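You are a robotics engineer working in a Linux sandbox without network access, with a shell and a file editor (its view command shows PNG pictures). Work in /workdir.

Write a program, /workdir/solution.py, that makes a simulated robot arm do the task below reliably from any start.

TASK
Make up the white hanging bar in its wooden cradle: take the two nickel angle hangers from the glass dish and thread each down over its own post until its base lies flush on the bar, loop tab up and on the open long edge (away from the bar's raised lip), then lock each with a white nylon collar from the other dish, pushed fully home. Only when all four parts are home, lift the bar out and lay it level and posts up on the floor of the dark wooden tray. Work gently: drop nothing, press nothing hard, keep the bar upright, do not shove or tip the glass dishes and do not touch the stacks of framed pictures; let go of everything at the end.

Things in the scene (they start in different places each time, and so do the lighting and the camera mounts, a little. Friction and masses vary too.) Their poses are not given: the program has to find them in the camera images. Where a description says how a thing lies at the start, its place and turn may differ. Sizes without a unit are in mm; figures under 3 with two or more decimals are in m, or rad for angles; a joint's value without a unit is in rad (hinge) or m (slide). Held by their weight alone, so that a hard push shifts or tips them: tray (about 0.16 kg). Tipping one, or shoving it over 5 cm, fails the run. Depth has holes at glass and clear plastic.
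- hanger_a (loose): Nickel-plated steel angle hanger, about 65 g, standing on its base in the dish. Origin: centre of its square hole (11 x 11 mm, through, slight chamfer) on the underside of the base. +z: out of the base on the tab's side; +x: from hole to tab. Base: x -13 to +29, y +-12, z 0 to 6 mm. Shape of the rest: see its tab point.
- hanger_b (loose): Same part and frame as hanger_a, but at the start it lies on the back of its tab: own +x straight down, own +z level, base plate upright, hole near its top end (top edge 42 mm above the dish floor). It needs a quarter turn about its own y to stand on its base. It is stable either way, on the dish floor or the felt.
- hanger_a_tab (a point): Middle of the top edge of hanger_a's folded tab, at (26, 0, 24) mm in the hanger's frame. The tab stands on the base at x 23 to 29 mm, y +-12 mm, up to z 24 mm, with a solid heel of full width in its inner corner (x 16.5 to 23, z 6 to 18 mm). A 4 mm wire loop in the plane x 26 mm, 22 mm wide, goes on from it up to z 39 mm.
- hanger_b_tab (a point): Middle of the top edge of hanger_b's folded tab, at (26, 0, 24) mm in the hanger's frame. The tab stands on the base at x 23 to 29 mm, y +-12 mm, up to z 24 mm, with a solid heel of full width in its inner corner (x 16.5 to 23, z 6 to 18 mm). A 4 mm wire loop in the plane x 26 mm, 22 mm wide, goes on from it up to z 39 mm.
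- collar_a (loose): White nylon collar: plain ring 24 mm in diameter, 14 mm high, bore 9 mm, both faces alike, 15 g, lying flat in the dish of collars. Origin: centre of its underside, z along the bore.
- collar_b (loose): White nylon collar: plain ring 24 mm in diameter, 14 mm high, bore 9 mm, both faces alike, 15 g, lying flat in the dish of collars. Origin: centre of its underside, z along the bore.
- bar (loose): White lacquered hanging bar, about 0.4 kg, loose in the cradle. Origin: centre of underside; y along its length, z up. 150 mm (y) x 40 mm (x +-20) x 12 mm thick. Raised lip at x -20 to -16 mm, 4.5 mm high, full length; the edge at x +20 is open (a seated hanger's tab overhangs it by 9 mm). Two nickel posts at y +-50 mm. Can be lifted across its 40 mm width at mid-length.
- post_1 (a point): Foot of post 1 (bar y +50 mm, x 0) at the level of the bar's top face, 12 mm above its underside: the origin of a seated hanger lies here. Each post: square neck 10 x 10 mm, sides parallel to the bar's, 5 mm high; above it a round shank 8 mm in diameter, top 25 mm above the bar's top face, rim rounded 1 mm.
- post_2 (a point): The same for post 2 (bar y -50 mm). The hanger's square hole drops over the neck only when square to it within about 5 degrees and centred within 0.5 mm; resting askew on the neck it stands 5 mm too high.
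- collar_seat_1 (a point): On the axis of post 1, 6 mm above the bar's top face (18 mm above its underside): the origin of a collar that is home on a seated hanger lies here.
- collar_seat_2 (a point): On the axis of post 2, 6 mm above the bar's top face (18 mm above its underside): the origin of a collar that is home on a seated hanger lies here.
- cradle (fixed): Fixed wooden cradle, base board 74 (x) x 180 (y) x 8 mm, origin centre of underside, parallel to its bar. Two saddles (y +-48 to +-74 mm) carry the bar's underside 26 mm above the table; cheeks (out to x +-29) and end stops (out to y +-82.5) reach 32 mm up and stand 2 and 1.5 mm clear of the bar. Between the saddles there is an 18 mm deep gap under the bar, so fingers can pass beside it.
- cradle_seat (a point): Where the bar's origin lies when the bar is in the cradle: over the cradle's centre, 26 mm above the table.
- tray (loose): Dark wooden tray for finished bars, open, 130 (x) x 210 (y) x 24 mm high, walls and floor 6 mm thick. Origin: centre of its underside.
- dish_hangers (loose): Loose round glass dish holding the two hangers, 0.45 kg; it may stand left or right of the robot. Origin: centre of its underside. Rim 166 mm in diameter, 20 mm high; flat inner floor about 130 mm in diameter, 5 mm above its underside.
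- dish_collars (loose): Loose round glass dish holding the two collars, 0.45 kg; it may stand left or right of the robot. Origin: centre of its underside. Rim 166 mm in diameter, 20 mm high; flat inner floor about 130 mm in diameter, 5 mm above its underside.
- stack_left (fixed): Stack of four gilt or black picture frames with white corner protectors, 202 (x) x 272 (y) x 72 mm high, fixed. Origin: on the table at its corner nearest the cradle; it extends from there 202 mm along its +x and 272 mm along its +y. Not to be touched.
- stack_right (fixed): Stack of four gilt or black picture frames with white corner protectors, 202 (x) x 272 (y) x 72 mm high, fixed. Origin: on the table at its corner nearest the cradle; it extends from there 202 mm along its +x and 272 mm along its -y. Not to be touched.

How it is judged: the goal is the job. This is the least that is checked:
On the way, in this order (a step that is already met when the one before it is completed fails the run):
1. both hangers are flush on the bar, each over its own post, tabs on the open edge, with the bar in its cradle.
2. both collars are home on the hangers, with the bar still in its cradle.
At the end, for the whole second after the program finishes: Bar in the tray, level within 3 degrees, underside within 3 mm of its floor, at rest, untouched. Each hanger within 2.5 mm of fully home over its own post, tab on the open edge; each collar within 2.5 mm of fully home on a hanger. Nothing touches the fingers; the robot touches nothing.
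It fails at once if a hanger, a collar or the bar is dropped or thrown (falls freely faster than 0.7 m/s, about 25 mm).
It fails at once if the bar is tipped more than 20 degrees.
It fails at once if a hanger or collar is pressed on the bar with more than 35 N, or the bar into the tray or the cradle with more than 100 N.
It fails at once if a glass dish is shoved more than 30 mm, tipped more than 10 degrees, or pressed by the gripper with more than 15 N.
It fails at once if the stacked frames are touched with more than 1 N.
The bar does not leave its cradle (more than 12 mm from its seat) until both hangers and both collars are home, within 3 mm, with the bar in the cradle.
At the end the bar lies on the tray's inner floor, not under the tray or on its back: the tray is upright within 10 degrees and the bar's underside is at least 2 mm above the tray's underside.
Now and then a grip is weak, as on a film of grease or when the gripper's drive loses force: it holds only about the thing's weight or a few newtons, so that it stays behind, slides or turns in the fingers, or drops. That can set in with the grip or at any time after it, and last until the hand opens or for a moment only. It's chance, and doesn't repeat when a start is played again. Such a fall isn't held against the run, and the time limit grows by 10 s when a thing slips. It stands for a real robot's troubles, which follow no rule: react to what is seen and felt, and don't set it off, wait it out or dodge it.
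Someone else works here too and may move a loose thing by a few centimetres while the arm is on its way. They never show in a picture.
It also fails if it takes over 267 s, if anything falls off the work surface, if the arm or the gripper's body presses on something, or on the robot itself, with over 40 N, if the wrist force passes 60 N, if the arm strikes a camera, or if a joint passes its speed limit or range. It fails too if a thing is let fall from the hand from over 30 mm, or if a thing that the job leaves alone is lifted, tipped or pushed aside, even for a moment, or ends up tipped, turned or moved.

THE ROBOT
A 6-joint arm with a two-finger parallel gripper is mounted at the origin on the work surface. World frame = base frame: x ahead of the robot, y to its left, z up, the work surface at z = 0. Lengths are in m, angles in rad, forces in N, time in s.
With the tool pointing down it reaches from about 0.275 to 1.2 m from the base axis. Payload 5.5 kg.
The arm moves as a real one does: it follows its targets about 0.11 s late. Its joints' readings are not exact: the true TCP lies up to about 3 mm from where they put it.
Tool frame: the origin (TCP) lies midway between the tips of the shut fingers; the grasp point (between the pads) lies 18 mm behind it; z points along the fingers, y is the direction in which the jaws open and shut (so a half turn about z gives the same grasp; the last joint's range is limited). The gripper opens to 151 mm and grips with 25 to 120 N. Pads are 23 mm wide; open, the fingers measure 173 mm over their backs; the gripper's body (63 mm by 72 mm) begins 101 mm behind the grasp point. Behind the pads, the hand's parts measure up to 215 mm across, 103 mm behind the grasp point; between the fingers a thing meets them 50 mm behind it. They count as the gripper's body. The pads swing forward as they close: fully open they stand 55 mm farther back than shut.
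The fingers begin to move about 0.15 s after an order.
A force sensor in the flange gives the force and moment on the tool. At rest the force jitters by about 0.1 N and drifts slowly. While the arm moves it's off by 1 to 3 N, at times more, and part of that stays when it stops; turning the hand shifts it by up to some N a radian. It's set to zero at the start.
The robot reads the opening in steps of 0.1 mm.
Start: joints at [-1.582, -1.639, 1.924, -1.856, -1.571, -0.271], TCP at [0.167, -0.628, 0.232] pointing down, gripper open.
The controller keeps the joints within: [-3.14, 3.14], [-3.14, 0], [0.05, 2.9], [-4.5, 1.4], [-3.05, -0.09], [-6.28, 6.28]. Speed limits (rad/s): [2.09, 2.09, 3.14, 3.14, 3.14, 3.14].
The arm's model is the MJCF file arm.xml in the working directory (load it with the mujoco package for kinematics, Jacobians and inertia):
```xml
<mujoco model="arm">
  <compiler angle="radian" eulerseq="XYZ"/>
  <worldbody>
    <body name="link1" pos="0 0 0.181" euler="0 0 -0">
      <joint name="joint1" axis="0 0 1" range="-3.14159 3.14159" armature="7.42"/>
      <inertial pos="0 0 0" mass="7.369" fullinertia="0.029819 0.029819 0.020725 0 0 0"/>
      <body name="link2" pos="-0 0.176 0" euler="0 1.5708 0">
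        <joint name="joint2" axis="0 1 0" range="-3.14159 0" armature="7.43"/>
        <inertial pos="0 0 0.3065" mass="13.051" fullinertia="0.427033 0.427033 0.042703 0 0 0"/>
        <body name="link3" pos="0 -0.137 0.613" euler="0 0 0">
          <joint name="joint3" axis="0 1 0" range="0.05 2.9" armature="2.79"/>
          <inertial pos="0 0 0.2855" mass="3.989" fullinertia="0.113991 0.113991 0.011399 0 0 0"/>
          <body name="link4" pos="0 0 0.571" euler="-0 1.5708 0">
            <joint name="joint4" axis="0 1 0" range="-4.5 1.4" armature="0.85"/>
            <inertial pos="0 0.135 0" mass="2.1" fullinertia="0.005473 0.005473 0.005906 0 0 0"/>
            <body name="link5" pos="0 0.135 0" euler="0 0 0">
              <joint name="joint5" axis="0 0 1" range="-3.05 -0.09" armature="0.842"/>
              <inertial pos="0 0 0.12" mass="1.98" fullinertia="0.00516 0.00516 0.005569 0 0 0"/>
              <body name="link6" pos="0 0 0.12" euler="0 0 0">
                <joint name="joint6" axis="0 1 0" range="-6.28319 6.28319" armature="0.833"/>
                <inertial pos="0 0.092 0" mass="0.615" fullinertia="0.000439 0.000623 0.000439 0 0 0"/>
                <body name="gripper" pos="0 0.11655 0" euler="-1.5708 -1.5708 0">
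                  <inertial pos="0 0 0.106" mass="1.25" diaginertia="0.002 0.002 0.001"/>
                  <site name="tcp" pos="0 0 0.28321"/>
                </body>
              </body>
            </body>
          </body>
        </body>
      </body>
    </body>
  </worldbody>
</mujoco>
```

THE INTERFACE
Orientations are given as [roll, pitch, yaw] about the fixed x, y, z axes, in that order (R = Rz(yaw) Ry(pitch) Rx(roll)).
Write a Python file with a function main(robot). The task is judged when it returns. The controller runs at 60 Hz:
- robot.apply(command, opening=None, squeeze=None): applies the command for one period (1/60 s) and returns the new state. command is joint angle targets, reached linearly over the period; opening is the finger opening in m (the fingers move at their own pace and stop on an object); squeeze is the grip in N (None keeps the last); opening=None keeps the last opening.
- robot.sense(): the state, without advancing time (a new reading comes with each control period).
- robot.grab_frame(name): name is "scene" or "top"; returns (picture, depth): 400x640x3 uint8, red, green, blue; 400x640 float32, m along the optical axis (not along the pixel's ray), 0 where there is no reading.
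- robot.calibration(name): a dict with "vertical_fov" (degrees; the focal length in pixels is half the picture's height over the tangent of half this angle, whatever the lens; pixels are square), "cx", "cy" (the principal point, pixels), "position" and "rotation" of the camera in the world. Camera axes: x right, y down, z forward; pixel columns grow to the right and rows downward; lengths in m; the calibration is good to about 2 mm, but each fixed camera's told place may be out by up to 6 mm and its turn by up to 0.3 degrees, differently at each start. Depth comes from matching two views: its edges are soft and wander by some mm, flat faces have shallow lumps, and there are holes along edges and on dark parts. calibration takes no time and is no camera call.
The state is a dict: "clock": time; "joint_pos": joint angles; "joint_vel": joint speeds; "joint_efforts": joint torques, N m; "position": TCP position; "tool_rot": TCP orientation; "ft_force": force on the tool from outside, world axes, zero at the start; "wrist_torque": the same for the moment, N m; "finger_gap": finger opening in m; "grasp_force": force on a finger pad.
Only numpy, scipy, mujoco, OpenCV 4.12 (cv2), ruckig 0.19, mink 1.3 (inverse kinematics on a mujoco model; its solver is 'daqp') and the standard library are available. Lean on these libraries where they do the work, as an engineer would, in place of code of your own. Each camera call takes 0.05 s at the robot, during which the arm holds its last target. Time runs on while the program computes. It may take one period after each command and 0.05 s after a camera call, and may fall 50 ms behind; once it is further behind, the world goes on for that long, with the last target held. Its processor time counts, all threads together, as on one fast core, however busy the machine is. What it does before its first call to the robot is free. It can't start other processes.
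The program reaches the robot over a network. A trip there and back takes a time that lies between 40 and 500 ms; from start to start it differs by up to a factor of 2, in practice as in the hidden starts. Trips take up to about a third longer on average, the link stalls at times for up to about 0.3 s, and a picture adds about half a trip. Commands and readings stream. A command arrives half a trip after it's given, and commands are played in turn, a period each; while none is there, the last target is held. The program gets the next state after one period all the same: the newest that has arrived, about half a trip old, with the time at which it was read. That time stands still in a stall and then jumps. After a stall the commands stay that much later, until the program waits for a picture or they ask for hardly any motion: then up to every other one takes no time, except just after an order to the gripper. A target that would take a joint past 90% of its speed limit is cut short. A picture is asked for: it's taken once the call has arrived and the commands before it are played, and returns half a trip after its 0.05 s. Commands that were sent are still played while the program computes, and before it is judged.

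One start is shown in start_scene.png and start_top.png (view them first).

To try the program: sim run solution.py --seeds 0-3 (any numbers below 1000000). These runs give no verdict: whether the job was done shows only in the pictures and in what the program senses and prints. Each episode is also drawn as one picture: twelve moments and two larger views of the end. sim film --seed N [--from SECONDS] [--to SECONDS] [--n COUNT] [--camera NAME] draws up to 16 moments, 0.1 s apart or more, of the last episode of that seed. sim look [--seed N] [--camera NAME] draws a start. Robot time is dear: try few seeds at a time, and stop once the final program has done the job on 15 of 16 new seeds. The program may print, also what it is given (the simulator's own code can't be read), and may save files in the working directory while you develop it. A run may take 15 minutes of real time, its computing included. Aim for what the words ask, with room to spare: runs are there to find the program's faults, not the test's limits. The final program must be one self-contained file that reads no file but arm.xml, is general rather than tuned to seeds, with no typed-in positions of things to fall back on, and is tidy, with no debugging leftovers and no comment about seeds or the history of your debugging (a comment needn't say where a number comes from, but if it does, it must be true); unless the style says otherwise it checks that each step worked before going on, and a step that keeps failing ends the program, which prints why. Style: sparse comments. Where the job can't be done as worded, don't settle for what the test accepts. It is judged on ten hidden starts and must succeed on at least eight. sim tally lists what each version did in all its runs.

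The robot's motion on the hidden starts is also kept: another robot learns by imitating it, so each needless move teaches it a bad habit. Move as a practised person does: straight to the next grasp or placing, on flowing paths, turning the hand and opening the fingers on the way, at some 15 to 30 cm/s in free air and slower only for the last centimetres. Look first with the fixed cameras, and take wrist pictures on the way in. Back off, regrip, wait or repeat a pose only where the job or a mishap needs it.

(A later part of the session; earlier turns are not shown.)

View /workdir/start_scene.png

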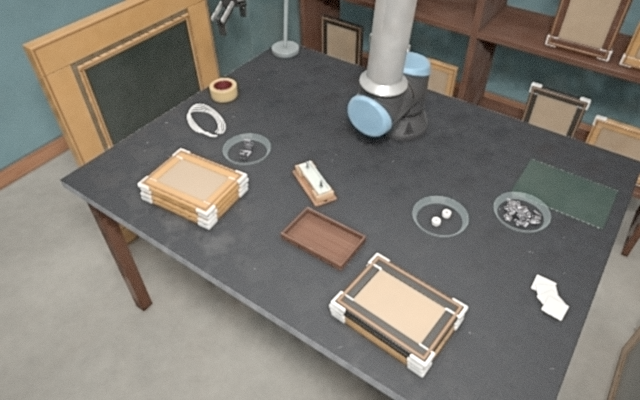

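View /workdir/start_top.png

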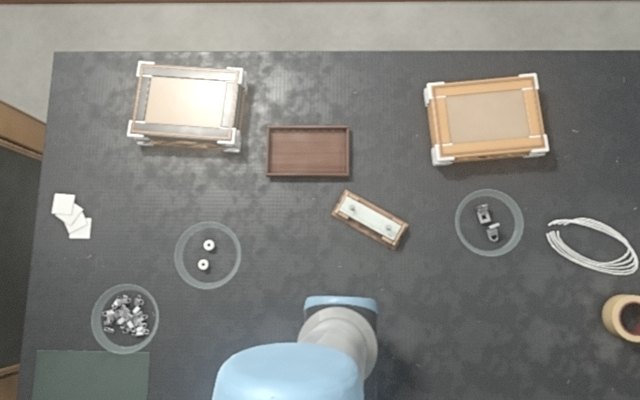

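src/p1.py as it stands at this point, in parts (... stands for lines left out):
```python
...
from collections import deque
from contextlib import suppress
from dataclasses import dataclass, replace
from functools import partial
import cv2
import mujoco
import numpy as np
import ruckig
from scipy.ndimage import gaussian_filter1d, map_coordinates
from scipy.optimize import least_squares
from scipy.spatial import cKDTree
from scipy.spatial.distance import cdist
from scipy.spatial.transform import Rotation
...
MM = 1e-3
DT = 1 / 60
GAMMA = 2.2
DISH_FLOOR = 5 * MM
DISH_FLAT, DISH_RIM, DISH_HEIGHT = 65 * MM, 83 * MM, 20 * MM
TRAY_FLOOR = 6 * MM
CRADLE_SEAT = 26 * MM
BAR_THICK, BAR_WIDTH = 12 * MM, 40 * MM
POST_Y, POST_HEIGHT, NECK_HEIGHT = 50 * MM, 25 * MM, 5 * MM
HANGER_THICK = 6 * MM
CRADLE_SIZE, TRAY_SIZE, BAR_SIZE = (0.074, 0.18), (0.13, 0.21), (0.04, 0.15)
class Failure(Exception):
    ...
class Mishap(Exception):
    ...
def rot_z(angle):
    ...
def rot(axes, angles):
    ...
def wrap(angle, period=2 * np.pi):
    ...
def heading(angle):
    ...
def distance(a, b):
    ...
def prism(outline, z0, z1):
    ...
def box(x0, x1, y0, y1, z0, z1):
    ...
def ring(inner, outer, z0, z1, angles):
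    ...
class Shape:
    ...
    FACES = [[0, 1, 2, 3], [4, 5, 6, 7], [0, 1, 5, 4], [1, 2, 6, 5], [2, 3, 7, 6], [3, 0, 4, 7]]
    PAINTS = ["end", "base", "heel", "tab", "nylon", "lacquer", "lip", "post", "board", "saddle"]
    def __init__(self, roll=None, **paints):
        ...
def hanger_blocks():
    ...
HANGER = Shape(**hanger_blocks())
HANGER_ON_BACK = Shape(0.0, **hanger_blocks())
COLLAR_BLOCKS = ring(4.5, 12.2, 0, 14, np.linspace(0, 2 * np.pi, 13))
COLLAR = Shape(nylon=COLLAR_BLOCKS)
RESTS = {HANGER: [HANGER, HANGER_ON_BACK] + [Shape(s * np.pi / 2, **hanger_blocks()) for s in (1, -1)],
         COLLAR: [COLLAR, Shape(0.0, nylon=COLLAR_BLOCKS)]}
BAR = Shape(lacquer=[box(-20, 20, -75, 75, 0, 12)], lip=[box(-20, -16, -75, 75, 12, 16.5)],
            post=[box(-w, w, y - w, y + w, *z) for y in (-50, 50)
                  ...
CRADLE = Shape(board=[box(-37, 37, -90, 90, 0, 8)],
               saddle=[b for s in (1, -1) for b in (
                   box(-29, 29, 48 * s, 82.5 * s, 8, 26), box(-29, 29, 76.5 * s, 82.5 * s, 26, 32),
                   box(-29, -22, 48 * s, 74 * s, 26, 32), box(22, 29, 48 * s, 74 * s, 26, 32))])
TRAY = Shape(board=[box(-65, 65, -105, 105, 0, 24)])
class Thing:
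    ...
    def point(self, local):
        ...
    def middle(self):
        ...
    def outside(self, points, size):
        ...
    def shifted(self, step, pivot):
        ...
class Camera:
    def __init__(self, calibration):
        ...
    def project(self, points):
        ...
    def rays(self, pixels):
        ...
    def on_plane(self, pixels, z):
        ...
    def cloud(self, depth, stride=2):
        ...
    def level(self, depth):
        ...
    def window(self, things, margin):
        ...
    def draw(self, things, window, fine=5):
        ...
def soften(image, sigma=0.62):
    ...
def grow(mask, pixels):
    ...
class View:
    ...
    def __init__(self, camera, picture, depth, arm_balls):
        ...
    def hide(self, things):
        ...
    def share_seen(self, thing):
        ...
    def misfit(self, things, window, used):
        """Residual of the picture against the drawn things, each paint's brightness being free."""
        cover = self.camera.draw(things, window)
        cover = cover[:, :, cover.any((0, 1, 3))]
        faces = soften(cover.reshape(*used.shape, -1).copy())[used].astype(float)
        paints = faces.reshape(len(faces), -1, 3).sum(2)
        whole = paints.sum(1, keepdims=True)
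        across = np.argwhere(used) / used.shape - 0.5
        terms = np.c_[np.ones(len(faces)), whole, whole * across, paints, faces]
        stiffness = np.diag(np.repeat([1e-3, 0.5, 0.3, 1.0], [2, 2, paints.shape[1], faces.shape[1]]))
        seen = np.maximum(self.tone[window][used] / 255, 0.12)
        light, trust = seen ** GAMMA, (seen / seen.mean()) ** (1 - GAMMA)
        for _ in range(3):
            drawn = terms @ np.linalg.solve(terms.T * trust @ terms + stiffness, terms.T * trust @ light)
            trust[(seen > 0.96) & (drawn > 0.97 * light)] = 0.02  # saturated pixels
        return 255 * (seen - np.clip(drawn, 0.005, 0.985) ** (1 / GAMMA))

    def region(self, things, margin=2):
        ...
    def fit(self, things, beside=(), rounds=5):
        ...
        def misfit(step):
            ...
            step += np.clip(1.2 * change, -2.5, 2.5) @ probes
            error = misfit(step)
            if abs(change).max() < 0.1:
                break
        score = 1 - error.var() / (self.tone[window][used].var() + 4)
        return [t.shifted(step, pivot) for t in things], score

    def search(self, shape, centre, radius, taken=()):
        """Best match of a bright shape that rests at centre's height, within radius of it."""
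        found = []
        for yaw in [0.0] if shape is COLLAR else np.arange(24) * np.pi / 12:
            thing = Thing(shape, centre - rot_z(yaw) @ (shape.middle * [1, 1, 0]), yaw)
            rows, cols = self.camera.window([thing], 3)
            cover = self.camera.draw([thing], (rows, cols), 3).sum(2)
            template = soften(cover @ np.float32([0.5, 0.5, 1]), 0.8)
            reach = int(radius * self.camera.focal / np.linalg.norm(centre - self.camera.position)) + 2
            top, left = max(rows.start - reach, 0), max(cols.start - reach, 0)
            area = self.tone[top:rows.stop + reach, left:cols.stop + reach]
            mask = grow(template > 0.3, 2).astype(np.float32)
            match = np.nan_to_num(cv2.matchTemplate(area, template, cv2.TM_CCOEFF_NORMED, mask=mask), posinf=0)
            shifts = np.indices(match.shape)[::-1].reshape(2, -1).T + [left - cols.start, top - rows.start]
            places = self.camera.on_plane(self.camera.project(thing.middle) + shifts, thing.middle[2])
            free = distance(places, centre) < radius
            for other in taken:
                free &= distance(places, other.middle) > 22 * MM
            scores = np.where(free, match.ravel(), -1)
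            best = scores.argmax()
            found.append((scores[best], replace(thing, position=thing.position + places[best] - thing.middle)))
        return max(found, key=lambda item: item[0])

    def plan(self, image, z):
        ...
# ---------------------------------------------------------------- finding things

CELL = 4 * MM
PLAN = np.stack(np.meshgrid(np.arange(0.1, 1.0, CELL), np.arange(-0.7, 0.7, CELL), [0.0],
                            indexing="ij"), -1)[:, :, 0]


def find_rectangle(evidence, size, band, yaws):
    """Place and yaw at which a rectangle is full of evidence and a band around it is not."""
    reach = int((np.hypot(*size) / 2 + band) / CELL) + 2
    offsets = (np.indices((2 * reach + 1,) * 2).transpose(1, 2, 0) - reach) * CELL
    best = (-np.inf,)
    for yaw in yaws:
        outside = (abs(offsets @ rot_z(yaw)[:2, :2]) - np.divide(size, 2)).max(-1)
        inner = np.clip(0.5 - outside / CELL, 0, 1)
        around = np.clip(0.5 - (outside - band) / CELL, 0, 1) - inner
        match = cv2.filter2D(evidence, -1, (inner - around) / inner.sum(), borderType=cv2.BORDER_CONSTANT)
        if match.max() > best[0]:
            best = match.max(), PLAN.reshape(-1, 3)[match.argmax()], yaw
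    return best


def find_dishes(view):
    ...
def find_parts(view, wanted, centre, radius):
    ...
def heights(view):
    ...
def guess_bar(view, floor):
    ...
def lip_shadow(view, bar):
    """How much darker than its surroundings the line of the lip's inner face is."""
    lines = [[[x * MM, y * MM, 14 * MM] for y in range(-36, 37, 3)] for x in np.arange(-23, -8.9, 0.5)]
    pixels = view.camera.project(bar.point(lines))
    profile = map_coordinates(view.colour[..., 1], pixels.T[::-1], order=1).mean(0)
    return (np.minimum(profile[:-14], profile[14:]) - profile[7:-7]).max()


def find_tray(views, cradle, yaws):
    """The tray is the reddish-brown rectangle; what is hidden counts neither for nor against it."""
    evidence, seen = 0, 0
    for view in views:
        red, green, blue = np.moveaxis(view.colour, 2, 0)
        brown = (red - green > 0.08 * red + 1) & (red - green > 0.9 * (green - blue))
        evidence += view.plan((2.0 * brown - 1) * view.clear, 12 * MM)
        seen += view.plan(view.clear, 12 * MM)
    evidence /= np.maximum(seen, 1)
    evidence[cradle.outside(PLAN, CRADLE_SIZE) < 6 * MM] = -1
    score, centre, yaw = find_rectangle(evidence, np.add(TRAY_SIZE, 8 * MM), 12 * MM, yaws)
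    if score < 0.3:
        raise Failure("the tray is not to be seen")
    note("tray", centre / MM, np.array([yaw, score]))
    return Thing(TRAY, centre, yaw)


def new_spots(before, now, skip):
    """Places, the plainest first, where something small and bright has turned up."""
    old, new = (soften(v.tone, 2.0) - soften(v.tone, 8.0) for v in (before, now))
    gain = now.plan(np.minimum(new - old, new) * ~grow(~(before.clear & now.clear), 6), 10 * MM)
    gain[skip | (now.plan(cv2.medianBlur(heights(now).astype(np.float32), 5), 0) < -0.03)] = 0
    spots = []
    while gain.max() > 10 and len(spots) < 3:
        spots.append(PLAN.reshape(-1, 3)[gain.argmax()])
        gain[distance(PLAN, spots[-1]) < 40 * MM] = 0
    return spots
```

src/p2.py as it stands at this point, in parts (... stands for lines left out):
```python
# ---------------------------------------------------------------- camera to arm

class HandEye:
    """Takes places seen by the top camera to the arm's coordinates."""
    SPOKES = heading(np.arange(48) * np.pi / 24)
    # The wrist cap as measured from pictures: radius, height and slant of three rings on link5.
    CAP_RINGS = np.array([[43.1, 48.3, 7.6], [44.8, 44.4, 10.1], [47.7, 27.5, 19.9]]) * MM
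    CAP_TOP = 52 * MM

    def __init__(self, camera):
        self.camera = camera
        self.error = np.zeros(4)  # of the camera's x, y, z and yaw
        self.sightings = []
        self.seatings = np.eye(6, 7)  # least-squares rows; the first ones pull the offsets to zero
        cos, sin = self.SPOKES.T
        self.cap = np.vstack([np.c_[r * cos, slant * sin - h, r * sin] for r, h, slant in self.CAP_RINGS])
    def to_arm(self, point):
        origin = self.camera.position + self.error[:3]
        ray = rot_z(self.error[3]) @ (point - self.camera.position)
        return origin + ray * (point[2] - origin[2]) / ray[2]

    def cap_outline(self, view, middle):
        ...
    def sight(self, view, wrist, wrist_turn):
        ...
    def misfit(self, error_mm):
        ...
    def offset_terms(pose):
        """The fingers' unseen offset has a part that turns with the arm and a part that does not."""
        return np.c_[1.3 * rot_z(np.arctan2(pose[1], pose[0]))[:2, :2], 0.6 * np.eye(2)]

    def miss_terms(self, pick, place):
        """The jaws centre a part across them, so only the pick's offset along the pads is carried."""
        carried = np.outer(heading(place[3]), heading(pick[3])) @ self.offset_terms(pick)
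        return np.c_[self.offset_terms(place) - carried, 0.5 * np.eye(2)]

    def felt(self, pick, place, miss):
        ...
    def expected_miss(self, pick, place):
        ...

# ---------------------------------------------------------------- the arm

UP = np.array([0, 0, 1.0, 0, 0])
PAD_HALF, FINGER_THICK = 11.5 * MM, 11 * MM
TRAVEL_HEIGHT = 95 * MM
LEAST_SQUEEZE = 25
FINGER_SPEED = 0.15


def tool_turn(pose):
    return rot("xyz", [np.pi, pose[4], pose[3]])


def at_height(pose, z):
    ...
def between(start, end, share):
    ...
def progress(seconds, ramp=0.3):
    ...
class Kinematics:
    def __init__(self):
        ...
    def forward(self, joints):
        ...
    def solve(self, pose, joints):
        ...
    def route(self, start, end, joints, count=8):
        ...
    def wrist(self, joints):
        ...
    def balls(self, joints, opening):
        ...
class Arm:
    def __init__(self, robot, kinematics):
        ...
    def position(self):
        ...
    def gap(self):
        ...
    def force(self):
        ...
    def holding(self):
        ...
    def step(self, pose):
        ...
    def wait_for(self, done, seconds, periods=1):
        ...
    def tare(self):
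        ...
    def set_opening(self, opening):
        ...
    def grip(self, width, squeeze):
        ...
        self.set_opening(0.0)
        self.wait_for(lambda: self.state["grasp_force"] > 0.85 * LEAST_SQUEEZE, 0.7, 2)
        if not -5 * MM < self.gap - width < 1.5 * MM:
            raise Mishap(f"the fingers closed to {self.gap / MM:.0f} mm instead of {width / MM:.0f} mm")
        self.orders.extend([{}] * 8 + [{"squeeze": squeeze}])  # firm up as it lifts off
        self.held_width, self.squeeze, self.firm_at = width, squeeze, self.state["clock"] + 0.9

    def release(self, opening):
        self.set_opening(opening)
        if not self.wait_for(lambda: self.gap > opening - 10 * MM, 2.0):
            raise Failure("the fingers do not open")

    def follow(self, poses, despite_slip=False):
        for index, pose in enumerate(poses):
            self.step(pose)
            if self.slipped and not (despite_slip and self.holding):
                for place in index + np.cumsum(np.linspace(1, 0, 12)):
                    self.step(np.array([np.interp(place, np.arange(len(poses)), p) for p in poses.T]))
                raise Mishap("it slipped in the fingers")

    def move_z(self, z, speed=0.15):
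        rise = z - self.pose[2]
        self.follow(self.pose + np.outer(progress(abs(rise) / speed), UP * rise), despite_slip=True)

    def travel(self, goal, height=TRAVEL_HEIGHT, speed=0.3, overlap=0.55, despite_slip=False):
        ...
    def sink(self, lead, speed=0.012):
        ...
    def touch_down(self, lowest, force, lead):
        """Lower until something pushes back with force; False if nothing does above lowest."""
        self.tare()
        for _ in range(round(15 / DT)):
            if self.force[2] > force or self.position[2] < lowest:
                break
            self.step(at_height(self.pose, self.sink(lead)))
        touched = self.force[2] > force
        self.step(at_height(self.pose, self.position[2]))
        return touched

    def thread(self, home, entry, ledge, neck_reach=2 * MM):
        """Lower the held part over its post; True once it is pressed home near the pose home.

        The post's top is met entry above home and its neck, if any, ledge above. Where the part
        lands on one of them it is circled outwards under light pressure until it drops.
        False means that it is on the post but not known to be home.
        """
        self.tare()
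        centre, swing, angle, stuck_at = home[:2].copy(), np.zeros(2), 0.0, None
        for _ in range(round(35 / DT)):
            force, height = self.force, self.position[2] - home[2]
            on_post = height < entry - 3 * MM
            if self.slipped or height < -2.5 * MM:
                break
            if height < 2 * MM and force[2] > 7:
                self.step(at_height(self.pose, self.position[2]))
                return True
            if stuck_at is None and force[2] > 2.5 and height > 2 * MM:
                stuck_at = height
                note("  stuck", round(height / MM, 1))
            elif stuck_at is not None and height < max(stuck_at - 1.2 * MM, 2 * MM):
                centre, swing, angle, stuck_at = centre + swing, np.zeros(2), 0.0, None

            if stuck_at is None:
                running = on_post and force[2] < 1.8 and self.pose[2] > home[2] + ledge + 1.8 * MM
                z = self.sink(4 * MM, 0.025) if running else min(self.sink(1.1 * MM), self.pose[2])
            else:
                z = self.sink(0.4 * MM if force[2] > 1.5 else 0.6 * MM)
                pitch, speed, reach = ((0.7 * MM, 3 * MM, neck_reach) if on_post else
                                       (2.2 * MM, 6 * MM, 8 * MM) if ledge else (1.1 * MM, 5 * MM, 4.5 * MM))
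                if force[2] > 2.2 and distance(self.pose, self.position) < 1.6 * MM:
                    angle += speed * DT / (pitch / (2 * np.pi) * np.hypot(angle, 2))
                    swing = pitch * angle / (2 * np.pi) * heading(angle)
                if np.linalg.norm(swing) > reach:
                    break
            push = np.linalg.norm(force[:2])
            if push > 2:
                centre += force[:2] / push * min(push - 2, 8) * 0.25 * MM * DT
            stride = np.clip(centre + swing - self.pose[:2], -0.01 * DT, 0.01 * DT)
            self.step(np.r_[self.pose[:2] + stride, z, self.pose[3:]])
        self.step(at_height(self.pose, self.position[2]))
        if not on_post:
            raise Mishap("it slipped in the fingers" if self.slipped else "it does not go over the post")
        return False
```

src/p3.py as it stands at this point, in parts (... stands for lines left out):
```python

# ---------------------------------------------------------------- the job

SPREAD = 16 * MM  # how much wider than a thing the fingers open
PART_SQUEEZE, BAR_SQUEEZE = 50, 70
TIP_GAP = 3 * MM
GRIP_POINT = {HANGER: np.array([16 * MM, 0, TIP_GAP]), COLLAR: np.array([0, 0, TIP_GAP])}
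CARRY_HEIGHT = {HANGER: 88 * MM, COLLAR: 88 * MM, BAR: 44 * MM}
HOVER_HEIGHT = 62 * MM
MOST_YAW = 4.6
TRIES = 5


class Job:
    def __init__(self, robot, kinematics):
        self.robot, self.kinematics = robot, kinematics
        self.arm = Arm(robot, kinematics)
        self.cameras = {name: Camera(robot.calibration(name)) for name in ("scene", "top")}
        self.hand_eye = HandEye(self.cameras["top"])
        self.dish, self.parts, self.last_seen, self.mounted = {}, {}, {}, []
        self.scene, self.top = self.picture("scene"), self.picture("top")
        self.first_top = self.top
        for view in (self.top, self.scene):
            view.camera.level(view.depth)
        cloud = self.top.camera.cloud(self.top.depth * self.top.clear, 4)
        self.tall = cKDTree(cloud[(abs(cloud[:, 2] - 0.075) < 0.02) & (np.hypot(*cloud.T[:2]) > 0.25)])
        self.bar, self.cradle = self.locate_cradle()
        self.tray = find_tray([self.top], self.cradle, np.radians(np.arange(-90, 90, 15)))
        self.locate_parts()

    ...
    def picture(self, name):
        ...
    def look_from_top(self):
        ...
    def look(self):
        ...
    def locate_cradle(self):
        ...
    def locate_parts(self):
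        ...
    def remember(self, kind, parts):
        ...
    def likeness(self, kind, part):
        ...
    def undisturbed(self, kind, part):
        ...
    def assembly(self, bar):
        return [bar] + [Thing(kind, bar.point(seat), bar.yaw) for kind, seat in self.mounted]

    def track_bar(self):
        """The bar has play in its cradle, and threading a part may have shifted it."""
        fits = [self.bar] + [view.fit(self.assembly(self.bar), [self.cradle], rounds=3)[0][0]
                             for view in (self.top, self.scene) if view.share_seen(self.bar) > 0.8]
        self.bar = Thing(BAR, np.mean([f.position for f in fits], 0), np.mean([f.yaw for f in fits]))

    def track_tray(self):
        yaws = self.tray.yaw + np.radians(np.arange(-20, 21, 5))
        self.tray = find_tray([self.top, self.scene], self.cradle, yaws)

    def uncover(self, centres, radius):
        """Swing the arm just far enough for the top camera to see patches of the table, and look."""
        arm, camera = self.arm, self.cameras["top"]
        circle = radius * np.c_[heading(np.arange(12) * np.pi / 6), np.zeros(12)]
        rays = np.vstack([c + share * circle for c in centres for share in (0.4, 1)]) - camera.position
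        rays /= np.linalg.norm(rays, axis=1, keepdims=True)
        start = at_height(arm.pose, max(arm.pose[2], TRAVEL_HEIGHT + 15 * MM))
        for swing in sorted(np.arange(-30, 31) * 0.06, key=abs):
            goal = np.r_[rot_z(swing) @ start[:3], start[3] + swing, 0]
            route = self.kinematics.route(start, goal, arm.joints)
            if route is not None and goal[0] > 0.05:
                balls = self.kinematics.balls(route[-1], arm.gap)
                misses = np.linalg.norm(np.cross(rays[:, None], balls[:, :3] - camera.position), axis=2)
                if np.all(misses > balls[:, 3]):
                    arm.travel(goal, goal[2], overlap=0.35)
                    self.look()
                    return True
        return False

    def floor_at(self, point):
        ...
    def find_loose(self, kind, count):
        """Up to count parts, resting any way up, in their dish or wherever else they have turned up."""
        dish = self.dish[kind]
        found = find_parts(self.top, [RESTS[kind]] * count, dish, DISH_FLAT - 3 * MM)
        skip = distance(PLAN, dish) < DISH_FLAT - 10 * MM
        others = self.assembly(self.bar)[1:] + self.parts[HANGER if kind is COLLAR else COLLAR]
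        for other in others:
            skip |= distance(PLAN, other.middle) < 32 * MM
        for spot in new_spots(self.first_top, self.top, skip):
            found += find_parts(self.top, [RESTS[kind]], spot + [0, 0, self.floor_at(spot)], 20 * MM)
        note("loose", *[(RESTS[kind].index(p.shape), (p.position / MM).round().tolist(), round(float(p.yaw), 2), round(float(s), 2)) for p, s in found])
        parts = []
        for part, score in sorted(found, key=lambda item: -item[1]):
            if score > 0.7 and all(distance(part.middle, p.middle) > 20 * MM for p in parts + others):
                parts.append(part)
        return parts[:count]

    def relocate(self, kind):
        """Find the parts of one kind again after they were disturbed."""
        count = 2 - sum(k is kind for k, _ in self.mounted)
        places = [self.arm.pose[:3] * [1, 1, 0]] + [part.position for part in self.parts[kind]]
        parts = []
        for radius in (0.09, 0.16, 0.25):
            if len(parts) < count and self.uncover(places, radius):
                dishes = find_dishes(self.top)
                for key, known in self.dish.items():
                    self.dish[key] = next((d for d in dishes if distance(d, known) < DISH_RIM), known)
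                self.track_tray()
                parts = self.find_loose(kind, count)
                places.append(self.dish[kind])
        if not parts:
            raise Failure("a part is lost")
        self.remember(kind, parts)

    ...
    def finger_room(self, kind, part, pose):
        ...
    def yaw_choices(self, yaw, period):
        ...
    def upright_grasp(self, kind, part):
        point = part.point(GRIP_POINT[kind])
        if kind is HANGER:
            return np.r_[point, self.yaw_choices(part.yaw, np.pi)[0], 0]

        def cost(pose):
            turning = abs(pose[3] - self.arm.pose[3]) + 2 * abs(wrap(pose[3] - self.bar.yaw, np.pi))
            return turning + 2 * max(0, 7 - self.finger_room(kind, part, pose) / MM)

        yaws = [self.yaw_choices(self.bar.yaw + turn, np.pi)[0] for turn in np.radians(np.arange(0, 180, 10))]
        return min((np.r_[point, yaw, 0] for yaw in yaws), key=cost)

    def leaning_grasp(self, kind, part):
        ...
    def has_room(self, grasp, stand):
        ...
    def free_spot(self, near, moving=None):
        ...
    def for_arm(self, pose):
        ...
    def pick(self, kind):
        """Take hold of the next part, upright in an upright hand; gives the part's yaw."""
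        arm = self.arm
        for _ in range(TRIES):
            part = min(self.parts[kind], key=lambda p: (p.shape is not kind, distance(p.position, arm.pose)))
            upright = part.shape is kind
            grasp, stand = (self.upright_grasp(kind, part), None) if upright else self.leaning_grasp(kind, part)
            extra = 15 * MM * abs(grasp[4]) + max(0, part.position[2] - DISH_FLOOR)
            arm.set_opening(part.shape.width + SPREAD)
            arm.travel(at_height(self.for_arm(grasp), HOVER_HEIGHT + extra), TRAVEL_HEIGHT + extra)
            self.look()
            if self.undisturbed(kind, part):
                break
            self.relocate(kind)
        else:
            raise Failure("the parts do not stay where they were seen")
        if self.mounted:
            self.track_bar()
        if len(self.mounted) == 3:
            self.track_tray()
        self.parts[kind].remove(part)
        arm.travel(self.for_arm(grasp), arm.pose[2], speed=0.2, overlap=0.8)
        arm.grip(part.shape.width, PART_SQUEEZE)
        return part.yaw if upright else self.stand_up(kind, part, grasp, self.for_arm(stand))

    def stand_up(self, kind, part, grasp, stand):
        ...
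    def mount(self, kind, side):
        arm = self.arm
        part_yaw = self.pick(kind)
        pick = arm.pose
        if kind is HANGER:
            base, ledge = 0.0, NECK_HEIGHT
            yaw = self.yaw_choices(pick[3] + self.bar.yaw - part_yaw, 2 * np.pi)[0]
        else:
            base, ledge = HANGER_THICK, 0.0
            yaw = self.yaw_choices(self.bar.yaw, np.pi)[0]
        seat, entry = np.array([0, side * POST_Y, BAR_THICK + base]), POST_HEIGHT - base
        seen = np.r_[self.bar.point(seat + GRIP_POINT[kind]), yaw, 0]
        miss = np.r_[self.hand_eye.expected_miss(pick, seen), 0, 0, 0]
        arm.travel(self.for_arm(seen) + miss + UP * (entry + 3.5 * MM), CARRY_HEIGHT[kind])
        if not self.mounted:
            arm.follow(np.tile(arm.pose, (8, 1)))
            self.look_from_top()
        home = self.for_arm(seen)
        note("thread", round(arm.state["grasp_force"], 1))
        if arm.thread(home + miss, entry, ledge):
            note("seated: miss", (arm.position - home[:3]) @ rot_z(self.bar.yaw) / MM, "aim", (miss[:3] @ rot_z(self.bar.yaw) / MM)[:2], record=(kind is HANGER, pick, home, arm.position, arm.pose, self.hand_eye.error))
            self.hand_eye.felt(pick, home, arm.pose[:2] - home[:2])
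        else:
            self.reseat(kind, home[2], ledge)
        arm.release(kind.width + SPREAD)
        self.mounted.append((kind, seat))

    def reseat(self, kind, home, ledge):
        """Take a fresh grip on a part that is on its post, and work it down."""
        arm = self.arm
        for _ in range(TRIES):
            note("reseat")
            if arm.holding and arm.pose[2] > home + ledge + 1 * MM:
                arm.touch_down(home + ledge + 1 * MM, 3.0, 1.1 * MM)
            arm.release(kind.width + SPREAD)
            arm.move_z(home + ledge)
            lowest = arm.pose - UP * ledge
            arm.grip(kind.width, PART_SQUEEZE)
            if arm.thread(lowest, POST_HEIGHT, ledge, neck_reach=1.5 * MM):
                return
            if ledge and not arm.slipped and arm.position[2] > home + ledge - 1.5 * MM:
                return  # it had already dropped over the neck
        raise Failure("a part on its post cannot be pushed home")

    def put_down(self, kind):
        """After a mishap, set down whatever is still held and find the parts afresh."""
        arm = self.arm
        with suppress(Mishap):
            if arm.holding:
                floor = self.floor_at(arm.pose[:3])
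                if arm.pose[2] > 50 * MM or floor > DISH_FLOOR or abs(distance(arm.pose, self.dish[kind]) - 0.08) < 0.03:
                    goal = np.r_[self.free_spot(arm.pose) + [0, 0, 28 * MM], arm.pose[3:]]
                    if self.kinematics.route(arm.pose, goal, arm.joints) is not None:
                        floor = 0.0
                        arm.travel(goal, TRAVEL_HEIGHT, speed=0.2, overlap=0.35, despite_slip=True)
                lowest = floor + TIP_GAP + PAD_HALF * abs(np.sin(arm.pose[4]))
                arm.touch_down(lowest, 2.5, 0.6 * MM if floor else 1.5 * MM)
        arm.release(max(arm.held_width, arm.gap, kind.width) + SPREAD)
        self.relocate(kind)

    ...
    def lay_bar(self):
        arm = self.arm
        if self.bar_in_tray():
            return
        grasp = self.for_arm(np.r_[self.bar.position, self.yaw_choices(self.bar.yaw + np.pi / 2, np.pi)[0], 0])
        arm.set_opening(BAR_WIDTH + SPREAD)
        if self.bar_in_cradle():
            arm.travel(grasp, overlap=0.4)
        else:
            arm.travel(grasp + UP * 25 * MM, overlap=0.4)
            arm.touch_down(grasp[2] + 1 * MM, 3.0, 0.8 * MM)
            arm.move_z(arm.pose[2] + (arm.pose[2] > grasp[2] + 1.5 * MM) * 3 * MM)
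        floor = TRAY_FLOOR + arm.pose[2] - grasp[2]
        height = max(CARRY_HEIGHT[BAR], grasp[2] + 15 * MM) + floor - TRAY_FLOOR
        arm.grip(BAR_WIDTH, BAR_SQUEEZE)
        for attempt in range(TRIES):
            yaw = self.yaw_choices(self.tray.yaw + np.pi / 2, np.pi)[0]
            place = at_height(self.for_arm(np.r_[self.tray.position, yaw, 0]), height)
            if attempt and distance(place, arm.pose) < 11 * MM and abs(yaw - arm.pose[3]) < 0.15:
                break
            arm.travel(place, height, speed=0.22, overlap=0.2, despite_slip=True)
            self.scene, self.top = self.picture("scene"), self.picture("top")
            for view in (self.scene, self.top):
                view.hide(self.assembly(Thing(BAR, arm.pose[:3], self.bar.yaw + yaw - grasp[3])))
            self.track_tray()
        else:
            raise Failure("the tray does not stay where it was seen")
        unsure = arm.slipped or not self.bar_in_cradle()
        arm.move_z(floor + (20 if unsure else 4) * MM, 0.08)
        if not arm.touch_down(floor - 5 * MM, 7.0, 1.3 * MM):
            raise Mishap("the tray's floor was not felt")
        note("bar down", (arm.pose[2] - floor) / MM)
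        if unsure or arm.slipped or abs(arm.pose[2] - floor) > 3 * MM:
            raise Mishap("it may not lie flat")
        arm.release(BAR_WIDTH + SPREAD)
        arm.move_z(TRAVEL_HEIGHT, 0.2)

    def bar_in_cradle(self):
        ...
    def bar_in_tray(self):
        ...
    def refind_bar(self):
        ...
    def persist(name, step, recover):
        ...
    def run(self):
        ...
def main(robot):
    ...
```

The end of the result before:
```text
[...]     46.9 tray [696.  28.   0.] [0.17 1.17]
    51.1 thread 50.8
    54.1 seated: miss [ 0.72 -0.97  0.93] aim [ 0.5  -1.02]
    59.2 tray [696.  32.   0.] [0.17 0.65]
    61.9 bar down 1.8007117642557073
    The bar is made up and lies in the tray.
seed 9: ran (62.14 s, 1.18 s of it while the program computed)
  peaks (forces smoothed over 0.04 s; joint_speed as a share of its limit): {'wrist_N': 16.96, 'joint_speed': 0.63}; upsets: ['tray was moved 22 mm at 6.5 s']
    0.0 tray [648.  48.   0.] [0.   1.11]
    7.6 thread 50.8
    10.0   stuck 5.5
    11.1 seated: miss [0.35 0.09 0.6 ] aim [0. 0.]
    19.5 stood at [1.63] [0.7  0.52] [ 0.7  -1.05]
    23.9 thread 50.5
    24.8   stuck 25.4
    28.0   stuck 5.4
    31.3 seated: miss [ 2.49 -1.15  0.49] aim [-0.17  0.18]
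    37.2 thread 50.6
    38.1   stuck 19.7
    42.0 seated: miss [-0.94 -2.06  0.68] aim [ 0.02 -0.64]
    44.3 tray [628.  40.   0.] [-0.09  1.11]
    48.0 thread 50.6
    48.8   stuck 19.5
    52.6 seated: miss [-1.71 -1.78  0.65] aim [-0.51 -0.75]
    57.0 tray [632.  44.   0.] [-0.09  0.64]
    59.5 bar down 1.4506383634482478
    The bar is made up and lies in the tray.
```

```bash
cd /workdir; cat > gf.py <<'E'
import pickle,numpy as np,sys
for s in sys.argv[1:]:
    log=pickle.load(open('data/run_%s.pkl'%s,'rb'))[0];T,F,G=np.array([[x['clock'],x['grasp_force'],x['finger_gap']*1e3] for q,x in log]).T
    on=np.r_[0,F>1,0].astype(int);
    for a,b in zip(np.where(np.diff(on)==1)[0],np.where(np.diff(on)==-1)[0]):
        if b-a>20:print(s,'%.1f'%T[a],' '.join('%.1f'%f for f in F[a+8:min(b,a+150):9]),'| gap %.1f %.1f'%(G[min(b-1,a+35)],G[min(b-1,a+150)]))
E
python gf.py 0 2 5 6 7 8
cat > reg.py <<'E'
import pickle,glob,numpy as np
np.set_printoptions(suppress=True,precision=2,linewidth=200)
from scipy.optimize import minimize
R=lambda a:np.array([[np.cos(a),-np.sin(a)],[np.sin(a),np.cos(a)]]);h=lambda a:R(a)[:,0]
S=[]
for f in sorted(glob.glob('data/rec_*.pkl')):
    A=[];y=[];K=[]
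    for k,(H,pick,home,pos,pose,err) in enumerate(pickle.load(open(f,'rb'))):
        th=lambda p:np.arctan2(p[1],p[0]);C=np.outer(h(home[3]),h(pick[3]));yaw=(home[3]+np.pi/2)%np.pi-np.pi/2;B=R(-yaw)
        A.append(np.c_[B@(R(th(home))-C@R(th(pick))),B@(np.eye(2)-C),B,[[H and k==1,H],[0,0]]]);y.append(B@(pose[:2]-home[:2])*1e3);K+=[0 if H else 1,2]
    S.append((np.vstack(A),np.hstack(y),np.array(K)))
def nll(p,show=False):
    s=np.exp(p);Ws=[np.linalg.inv((A[:,:6]*s[:6]**2)@A[:,:6].T+np.diag(s[6:][K]**2)) for A,y,K in S]
    N=sum(A.T@W@A for (A,y,K),W in zip(S,Ws))+np.eye(8)*.3;b=np.linalg.solve(N,sum(A.T@W@y for (A,y,K),W in zip(S,Ws)))
    if show:print('bias',b,'+-',np.sqrt(np.diag(np.linalg.inv(N))),'sig',s)
    return sum((y-A@b)@W@(y-A@b)-np.linalg.slogdet(W)[1] for (A,y,K),W in zip(S,Ws))+np.linalg.slogdet(N)[1]+.5*((p+.7)**2).sum()
nll(minimize(nll,np.zeros(9)-.5).x,True)
E
python reg.py
```

```text
0 6.8 25.1 25.1 51.0 51.0 51.0 51.0 51.0 51.0 51.0 51.0 51.0 51.0 51.0 51.0 51.0 51.0 | gap 20.9 20.9
0 17.6 25.0 25.0 52.4 52.4 52.5 52.5 52.5 52.5 52.5 52.5 52.5 52.5 52.5 52.5 52.5 52.5 | gap 18.9 18.9
0 24.3 25.0 25.0 25.0 50.6 50.6 50.6 50.6 50.7 50.6 50.6 50.6 50.6 50.6 50.6 50.6 50.6 | gap 21.0 21.0
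0 37.4 24.9 24.9 50.6 50.6 50.6 50.6 50.6 50.6 50.6 50.6 50.6 50.6 50.6 50.6 50.6 50.6 | gap 19.3 19.3
0 46.5 24.8 24.9 50.3 50.6 50.6 50.6 50.6 50.6 50.6 50.6 50.6 52.8 52.8 52.8 52.8 52.8 | gap 19.3 18.8
2 7.0 25.0 50.5 50.5 50.5 5.1 55.2 55.2 55.2 55.2 55.2 55.2 55.2 55.2 55.2 55.2 55.2 | gap 20.7 20.3
2 19.8 25.0 25.0 51.4 51.4 51.4 51.4 51.4 51.4 51.4 51.5 51.5 51.5 51.5 51.5 51.5 51.5 | gap 20.7 20.7
2 30.4 25.0 25.0 25.0 55.5 55.5 55.6 55.6 55.6 55.6 55.6 55.6 55.6 55.6 55.6 55.6 55.6 | gap 18.8 18.8
2 37.3 24.6 25.8 8.3 54.5 54.5 54.5 54.5 54.5 54.5 54.5 54.5 54.5 54.5 54.5 54.5 54.5 | gap 20.5 20.5
2 50.1 24.8 24.8 51.0 51.0 51.0 51.0 51.0 51.0 51.0 51.0 51.0 51.0 51.0 51.0 51.0 51.0 | gap 21.0 21.0
2 61.5 25.0 24.9 50.6 50.6 50.6 50.6 50.6 50.6 50.6 50.6 50.6 50.6 50.6 50.6 50.6 50.6 | gap 19.4 19.4
2 71.2 24.8 24.9 50.8 50.8 50.8 50.8 50.8 50.8 50.8 50.8 50.8 50.8 50.8 50.8 50.8 50.8 | gap 19.0 19.0
5 4.9 24.9 24.9 51.1 51.1 51.1 51.1 51.1 51.1 51.1 51.1 51.1 51.1 51.1 51.1 51.1 51.1 | gap 21.0 21.0
5 16.4 24.9 25.0 52.7 52.7 52.7 52.8 52.7 52.7 52.7 52.7 52.7 52.8 52.8 52.8 52.8 52.8 | gap 19.3 19.3
5 23.1 24.5 24.9 50.5 50.5 50.5 50.5 50.5 15.9 11.6 11.6 11.6 11.6 11.6 11.6 11.6 11.6 | gap 20.9 23.3
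5 36.3 24.9 24.9 51.4 51.4 51.4 51.4 51.4 51.4 51.4 51.4 51.4 51.4 51.4 51.4 51.5 51.5 | gap 20.6 20.6
5 48.0 24.9 24.9 50.5 50.6 50.6 50.6 50.6 50.6 50.6 50.6 50.6 50.6 52.3 10.5 10.1 10.1 | gap 19.3 22.2
5 62.2 24.8 48.4 51.1 51.1 51.1 51.1 51.1 51.1 51.1 51.1 51.1 51.1 51.1 51.1 51.1 51.1 | gap 19.0 19.0
5 70.8 24.9 24.9 50.5 50.6 50.6 50.6 50.6 50.6 54.4 54.4 54.4 54.4 54.4 54.4 54.4 54.4 | gap 19.8 18.4
5 83.3 20.7 24.8 24.8 52.0 53.4 49.5 | gap 19.3 22.0
5 86.8 25.7 25.7 73.0 73.1 73.1 73.1 73.1 73.1 73.2 73.2 73.2 73.2 73.1 73.1 73.1 73.1 | gap 36.2 36.2
6 6.8 25.1 25.1 30.3 30.3 30.3 30.3 30.4 30.4 28.6 28.5 28.5 28.5 28.5 28.5 28.5 28.5 | gap 22.2 22.3
6 20.7 25.1 25.1 51.1 52.3 52.4 52.4 52.4 52.4 52.4 52.4 52.4 52.4 52.4 52.4 52.4 52.4 | gap 20.7 20.7
6 30.7 24.0 25.1 52.2 52.2 52.2 52.3 52.3 52.2 52.3 52.3 52.3 52.3 52.3 52.3 52.3 52.3 | gap 19.2 19.2
6 37.4 24.9 10.6 9.3 55.3 55.4 55.4 55.4 55.4 55.4 55.4 55.4 55.4 55.4 55.4 55.4 55.4 | gap 20.5 20.5
6 48.7 24.9 24.9 24.9 50.3 50.3 50.3 50.3 50.3 50.3 50.3 50.3 50.3 50.3 50.3 50.3 50.3 | gap 21.0 21.0
6 61.2 24.9 24.9 50.7 50.7 50.7 50.7 50.7 50.7 50.7 50.7 50.7 50.7 50.7 50.7 50.7 50.7 | gap 19.0 19.0
6 72.0 24.9 24.9 50.8 50.8 50.8 50.8 50.8 50.8 50.8 50.8 50.8 50.8 50.8 50.8 50.8 16.2 | gap 19.0 22.0
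6 85.5 24.8 51.3 51.1 51.1 51.1 51.1 51.1 51.1 51.1 51.1 51.1 51.1 51.1 51.1 51.1 51.1 | gap 19.0 19.0
6 95.2 25.9 25.9 26.0 72.8 72.8 72.9 72.8 72.8 72.8 72.9 72.8 72.8 72.8 72.8 72.9 72.8 | gap 36.2 36.2
bias [ 0.73 -0.96 -0.18 -0.67 -0.19  0.69  0.16  0.4 ] +- [0.38 0.27 0.37 0.34 0.24 0.24 0.37 0.34] sig [0.26 0.31 0.46 0.18 0.66 0.23 0.63 0.28 0.57]
Traceback (most recent call last):
  File "/workdir/gf.py", line 3, in <module>
    log=pickle.load(open('data/run_%s.pkl'%s,'rb'))[0];T,F,G=np.array([[x['clock'],x['grasp_force'],x['finger_gap']*1e3] for q,x in log]).T
                    ~~~~^^^^^^^^^^^^^^^^^^^^^^^^^^
FileNotFoundError: [Errno 2] No such file or directory: 'data/run_7.pkl'
```

```bash
cd /workdir; cat > ed.py <<'E'
def sub(s,a,b):
    assert a in s,a
    return s.replace(a,b)
def cut(s,a,b,new):
    i=s.index(a);j=s.index(b,i) if b else len(s);return s[:i]+new+s[j:]
E
python - <<'E'
from ed import *
s=open('src/p1.py').read()
s=sub(s,"    def search(self",'''    def support(self, thing, beside):
        """Share of the misfit around a thing that goes away when it is drawn in."""
        window, used = self.region([thing])
        if used.sum() < 60:
            return 0.0
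        drawn, missing = (self.misfit(things, window, used).var() for things in ([thing] + beside, beside))
        return 1 - (drawn + 9) / (missing + 9)

    def search(self''')
s=sub(s,"cover = cover[:, :, cover.any((0, 1, 3))]","cover = cover[:, :, cover.any((0, 1, 3))] if cover.any() else cover[:, :, :1]")
s=sub(s,"def find_tray(views, cradle, yaws):","def find_tray(views, occupied, yaws, allowed=True):")
s=cut(s,"    evidence[cradle.outside(PLAN","\n\ndef new_spots",'''    evidence[occupied] = -1
    score, centre, yaw = find_rectangle(evidence, np.add(TRAY_SIZE, 8 * MM), 12 * MM, yaws, allowed)
    return Thing(TRAY, centre, yaw), score
''')
s=sub(s,"band, yaws):","band, yaws, allowed=True):")
s=sub(s,"        if match.max() > best[0]","        match *= allowed\n        if match.max() > best[0]")
open('src/p1.py','w').write(s)

s=open('src/p2.py').read()
s=sub(s,"    CAP_TOP = 52 * MM\n","    CAP_TOP = 52 * MM\n    CAP_OFFSET = np.array([0.8, -1.1, 0]) * MM  # mean miss left by this model, outwards and sideways\n")
s=sub(s,"        return origin + ray * (point[2] - origin[2]) / ray[2]","        offset = rot_z(np.arctan2(point[1], point[0])) @ self.CAP_OFFSET\n        return origin + ray * (point[2] - origin[2]) / ray[2] + offset")
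s=sub(s,"1.3 * rot_z","0.8 * rot_z").replace("0.6 * np.eye(2)","0.5 * np.eye(2)")
s=sub(s,'''            self.step(pose)
            if self.slipped and''','''            self.step(pose)
            # A thing that has slid down the pads loads them more.
            if self.holding and not self.slipped and self.state["grasp_force"] > 1.065 * self.squeeze: note("SHIFTED", self.state["grasp_force"])
            self.slipped |= self.holding and self.state["grasp_force"] > 1.065 * self.squeeze
            if self.slipped and''')
s=sub(s,"entry - 3 * MM","entry - 2.4 * MM").replace("height < -2.5 * MM","height < -2 * MM")
s=sub(s,"height < 2 * MM and","height < SLACK and").replace("height > 2 * MM:","height > SLACK:").replace("1.2 * MM, 2 * MM)","1.2 * MM, SLACK)").replace("ledge + 1.8 * MM","ledge + SLACK").replace("self.sink(1.1 * MM)","self.sink(0.9 * MM)")
s=sub(s,"FINGER_SPEED = 0.15","FINGER_SPEED = 0.15\nSLACK = 2.5 * MM  # how far a part may hang low in the fingers unnoticed")
s=sub(s,"    def release(",'''    def firm_up(self):
        self.orders = deque([{"squeeze": self.squeeze}])
        return self.wait_for(lambda: self.state["grasp_force"] > 0.9 * self.squeeze, 0.7) and not self.slipped

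    def release(''')
open('src/p2.py','w').write(s)

s=open('src/p3.py').read()
s=sub(s,"        self.tray = find_tray([self.top], self.cradle, np.radians(np.arange(-90, 90, 15)))\n",'''        self.occupied = (self.cradle.outside(PLAN, CRADLE_SIZE) < 6 * MM) | grow(
            self.top.plan(abs(heights(self.top) - 0.075) < 0.02, 0.072) > 0.5, 2)
        self.tray, score = find_tray([self.top], self.occupied, np.radians(np.arange(-90, 90, 15)))
        if score < 0.3:
            raise Failure("the tray is not to be seen")
''')
s=cut(s,"    def track_tray","    def uncover",'''    def track_tray(self):
        """Follow the tray if it has been moved; False if it cannot be made out."""
        yaws = self.tray.yaw + np.radians(np.arange(-20, 21, 5))
        tray, score = find_tray([self.top, self.scene], self.occupied, yaws, distance(PLAN, self.tray.position) < 0.07)
        note("tray", tray.position / MM, np.array([tray.yaw, score]))
        if score > 0.35:
            self.tray = tray
        return score > 0.35

''')
s=cut(s,'        note("loose"',"    def relocate",'''        candidates = [part for part, _ in found]
        for seat in (seat_of(kind, side) for side in (1, -1) if (kind, side) not in self.mounted):
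            yaws = np.arange(24 if kind is HANGER else 1) * np.pi / 12
            candidates += [Thing(kind, self.bar.point(seat), self.bar.yaw + yaw) for yaw in yaws]
        parts = []
        for _ in range(count):
            scores = [self.top.support(part, [self.bar, self.cradle] + others + parts) for part in candidates]
            note("loose", *[(RESTS[kind].index(p.shape), (p.position / MM).round().tolist(), round(float(p.yaw), 2), round(float(s), 2)) for p, s in zip(candidates, scores) if s > .35])
            if max(scores, default=0) > 0.6:
                parts.append(candidates[np.argmax(scores)])
                candidates = [part for part in candidates if distance(part.middle, parts[-1].middle) > 20 * MM]
        return parts

''')
s=sub(s,"[Thing(kind, bar.point(seat), bar.yaw) for kind, seat in self.mounted]","[Thing(kind, bar.point(seat_of(kind, side)), bar.yaw) for kind, side in self.mounted]")
s=sub(s,"\n\nclass Job:",'''

def seat_of(kind, side):
    return np.array([0, side * POST_Y, BAR_THICK + (HANGER_THICK if kind is COLLAR else 0)])


class Job:''')
s=cut(s,"        if kind is HANGER:\n            base, ledge","        if not self.mounted:\n            arm.follow",'''        if kind is HANGER:
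            ledge, yaw = NECK_HEIGHT, self.yaw_choices(pick[3] + self.bar.yaw - part_yaw, 2 * np.pi)[0]
        else:
            ledge, yaw = 0.0, self.yaw_choices(self.bar.yaw, np.pi)[0]
        seat = seat_of(kind, side)
        entry = BAR_THICK + POST_HEIGHT - seat[2]
        seen = np.r_[self.bar.point(seat + GRIP_POINT[kind]), yaw, 0] + UP * PAD_SWING
        miss = np.r_[self.hand_eye.expected_miss(pick, seen), 0, 0, 0]
        arm.travel(self.for_arm(seen) + miss + UP * (entry + 3 * MM), CARRY_HEIGHT)
''')
s=sub(s,"CARRY_HEIGHT = {HANGER: 88 * MM, COLLAR: 88 * MM, BAR: 44 * MM}","PAD_SWING = 0.6 * MM  # how far the pads push a part down as they squeeze\nCARRY_HEIGHT, BAR_CARRY_HEIGHT = 88 * MM, 44 * MM")
s=sub(s,"self.mounted.append((kind, seat))","self.mounted.append((kind, side))")
s=sub(s,"        return part.yaw if upright","""        if kind is HANGER and part.position[2] > TRAY_FLOOR + MM:
            raise Mishap("it may have lain askew")
        return part.yaw if upright""")
s=sub(s,"arm.touch_down(home + ledge + 1 * MM, 3.0, 1.1 * MM)","arm.touch_down(home + ledge + 1 * MM, 3.0, 0.9 * MM)")
s=cut(s,"        grasp = self.for_arm(np.r_[self.bar.position","        for attempt in",'''        yaw = self.yaw_choices(self.bar.yaw + np.pi / 2, np.pi)[0]
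        underside = self.for_arm(np.r_[self.bar.position, yaw, 0])
        arm.set_opening(BAR_WIDTH + SPREAD)
        if self.bar_in_cradle():
            arm.travel(underside - UP * 1 * MM, overlap=0.4)
        else:
            arm.travel(underside + UP * 25 * MM, overlap=0.4)
            if arm.touch_down(underside[2] + 1 * MM, 3.0, 0.8 * MM):
                arm.move_z(arm.pose[2] + 3.5 * MM)
        grasp = arm.pose
        floor = TRAY_FLOOR + grasp[2] - underside[2] + 2 * PAD_SWING
        height = grasp[2] + max(BAR_CARRY_HEIGHT - underside[2], 15 * MM)
        arm.grip(BAR_WIDTH, BAR_SQUEEZE)
        if not arm.firm_up():
            arm.release(BAR_WIDTH + SPREAD)
            arm.grip(BAR_WIDTH, BAR_SQUEEZE)
            if not arm.firm_up():
                raise Mishap("the grip is weak")
''')
s=sub(s,"            self.track_tray()\n        else:","            tray_seen = self.track_tray()\n        else:")
s=sub(s,"unsure = arm.slipped or not self.bar_in_cradle()","unsure = arm.slipped or not (tray_seen and self.bar_in_cradle())").replace("(20 if unsure else 4)","(22 if unsure else 3)")
s=sub(s,"        arm.move_z(floor + (22 if unsure else 3) * MM, 0.08)\n","        with suppress(Mishap):\n            arm.move_z(floor + (22 if unsure else 3) * MM, 0.08)\n")
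open('src/p3.py','w').write(s)
s=open('src/p2.py').read()
s=sub(s,"UP * rise), despite_slip=True)","UP * rise))")
s=sub(s,"            if self.force[2] > force or self.position[2] < lowest:","            if self.force[2] > force or self.position[2] < lowest or (self.held_width and not self.holding):")
open('src/p2.py','w').write(s)
E
cat > off.py <<'E'
import pickle,sys
exec(''.join(open('src/p%d.py'%i).read() for i in(1,2,3)))
np.set_printoptions(suppress=True,linewidth=200,precision=2,floatmode='fixed',sign=' ')
def note(*a,**k):pass
class Fake:
    def __init__(s,n):s.log,s.pics,s.cal=pickle.load(open('data/run_%s.pkl'%n,'rb'));s.i=0
    def sense(s):return s.log[0][1]
    def calibration(s,n):return s.cal[n]
    def grab_frame(s,n):s.i+=1;return s.pics[s.i-1][2]
    def views(s,J):
        for t,n,f,k in s.pics[2:]:
            q,x=s.log[k-1];yield t,n,View(J.cameras[n],*f,J.kinematics.balls(q,x['finger_gap']))
if __name__=='__main__':
  for n in sys.argv[1:]:
    F=Fake(n);J=Job(F,Kinematics());print('seed',n)
    for t,name,v in F.views(J):
        if v.share_seen(J.bar)<.9 or name!='top':continue
        H=[Thing(HANGER,J.bar.point(seat_of(HANGER,s)),J.bar.yaw) for s in(1,-1)];C=[Thing(COLLAR,J.bar.point(seat_of(COLLAR,s)),0) for s in(1,-1)];B=[J.bar,J.cradle]
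        print('%5.1f'%t,name,np.array([v.support(h,B) for h in H]),np.array([v.support(c,B+H) for c in C]))
E
python off.py 2 4 5 6 8
```

```text
seed 2
  5.4 top [-0.63 -0.39] [-0.62 -0.25]
 15.2 top [-0.63 -0.38] [-0.69 -0.25]
 28.8 top [-0.75  0.54] [-0.74 -0.11]
 46.0 top [-0.74  0.52] [-0.56 -0.10]
 48.7 top [-0.74  0.55] [-0.64 -0.11]
 60.0 top [ 0.31  0.48] [ 0.01 -0.06]
 69.5 top [ 0.27  0.51] [ 0.69 -0.04]
seed 4
 15.8 top [-0.36  0.68] [-0.21  0.05]
 38.0 top [ 0.62  0.67] [-0.09  0.02]
 48.0 top [ 0.48  0.66] [ 0.82  0.02]
seed 5
  3.2 top [-0.52 -1.25] [-0.32 -0.26]
 14.8 top [ 0.57 -1.23] [ 0.19 -0.38]
 32.3 top [ 0.52 -1.08] [ 0.20 -0.22]
 34.6 top [ 0.52 -0.78] [ 0.19 -0.16]
 58.6 top [ 0.66  0.79] [ 0.14  0.17]
seed 6
  5.3 top [-0.14 -0.91] [-0.07 -0.18]
 29.2 top [-0.28  0.81] [-0.22  0.15]
 44.4 top [-0.38  0.83] [-0.34  0.10]
 59.6 top [ 0.68  0.75] [ 0.09 -0.07]
 70.2 top [ 0.63  0.79] [ 0.64 -0.04]
 82.2 top [ 0.61  0.76] [ 0.63  0.08]
 83.8 top [ 0.53  0.77] [ 0.66  0.00]
seed 8
  5.5 top [-0.66 -0.42] [-0.34 -0.21]
 18.9 top [-0.53  0.62] [-0.24  0.30]
 37.3 top [ 0.58  0.59] [ 0.16  0.11]
 46.9 top [ 0.57  0.74] [ 0.72  0.00]
```

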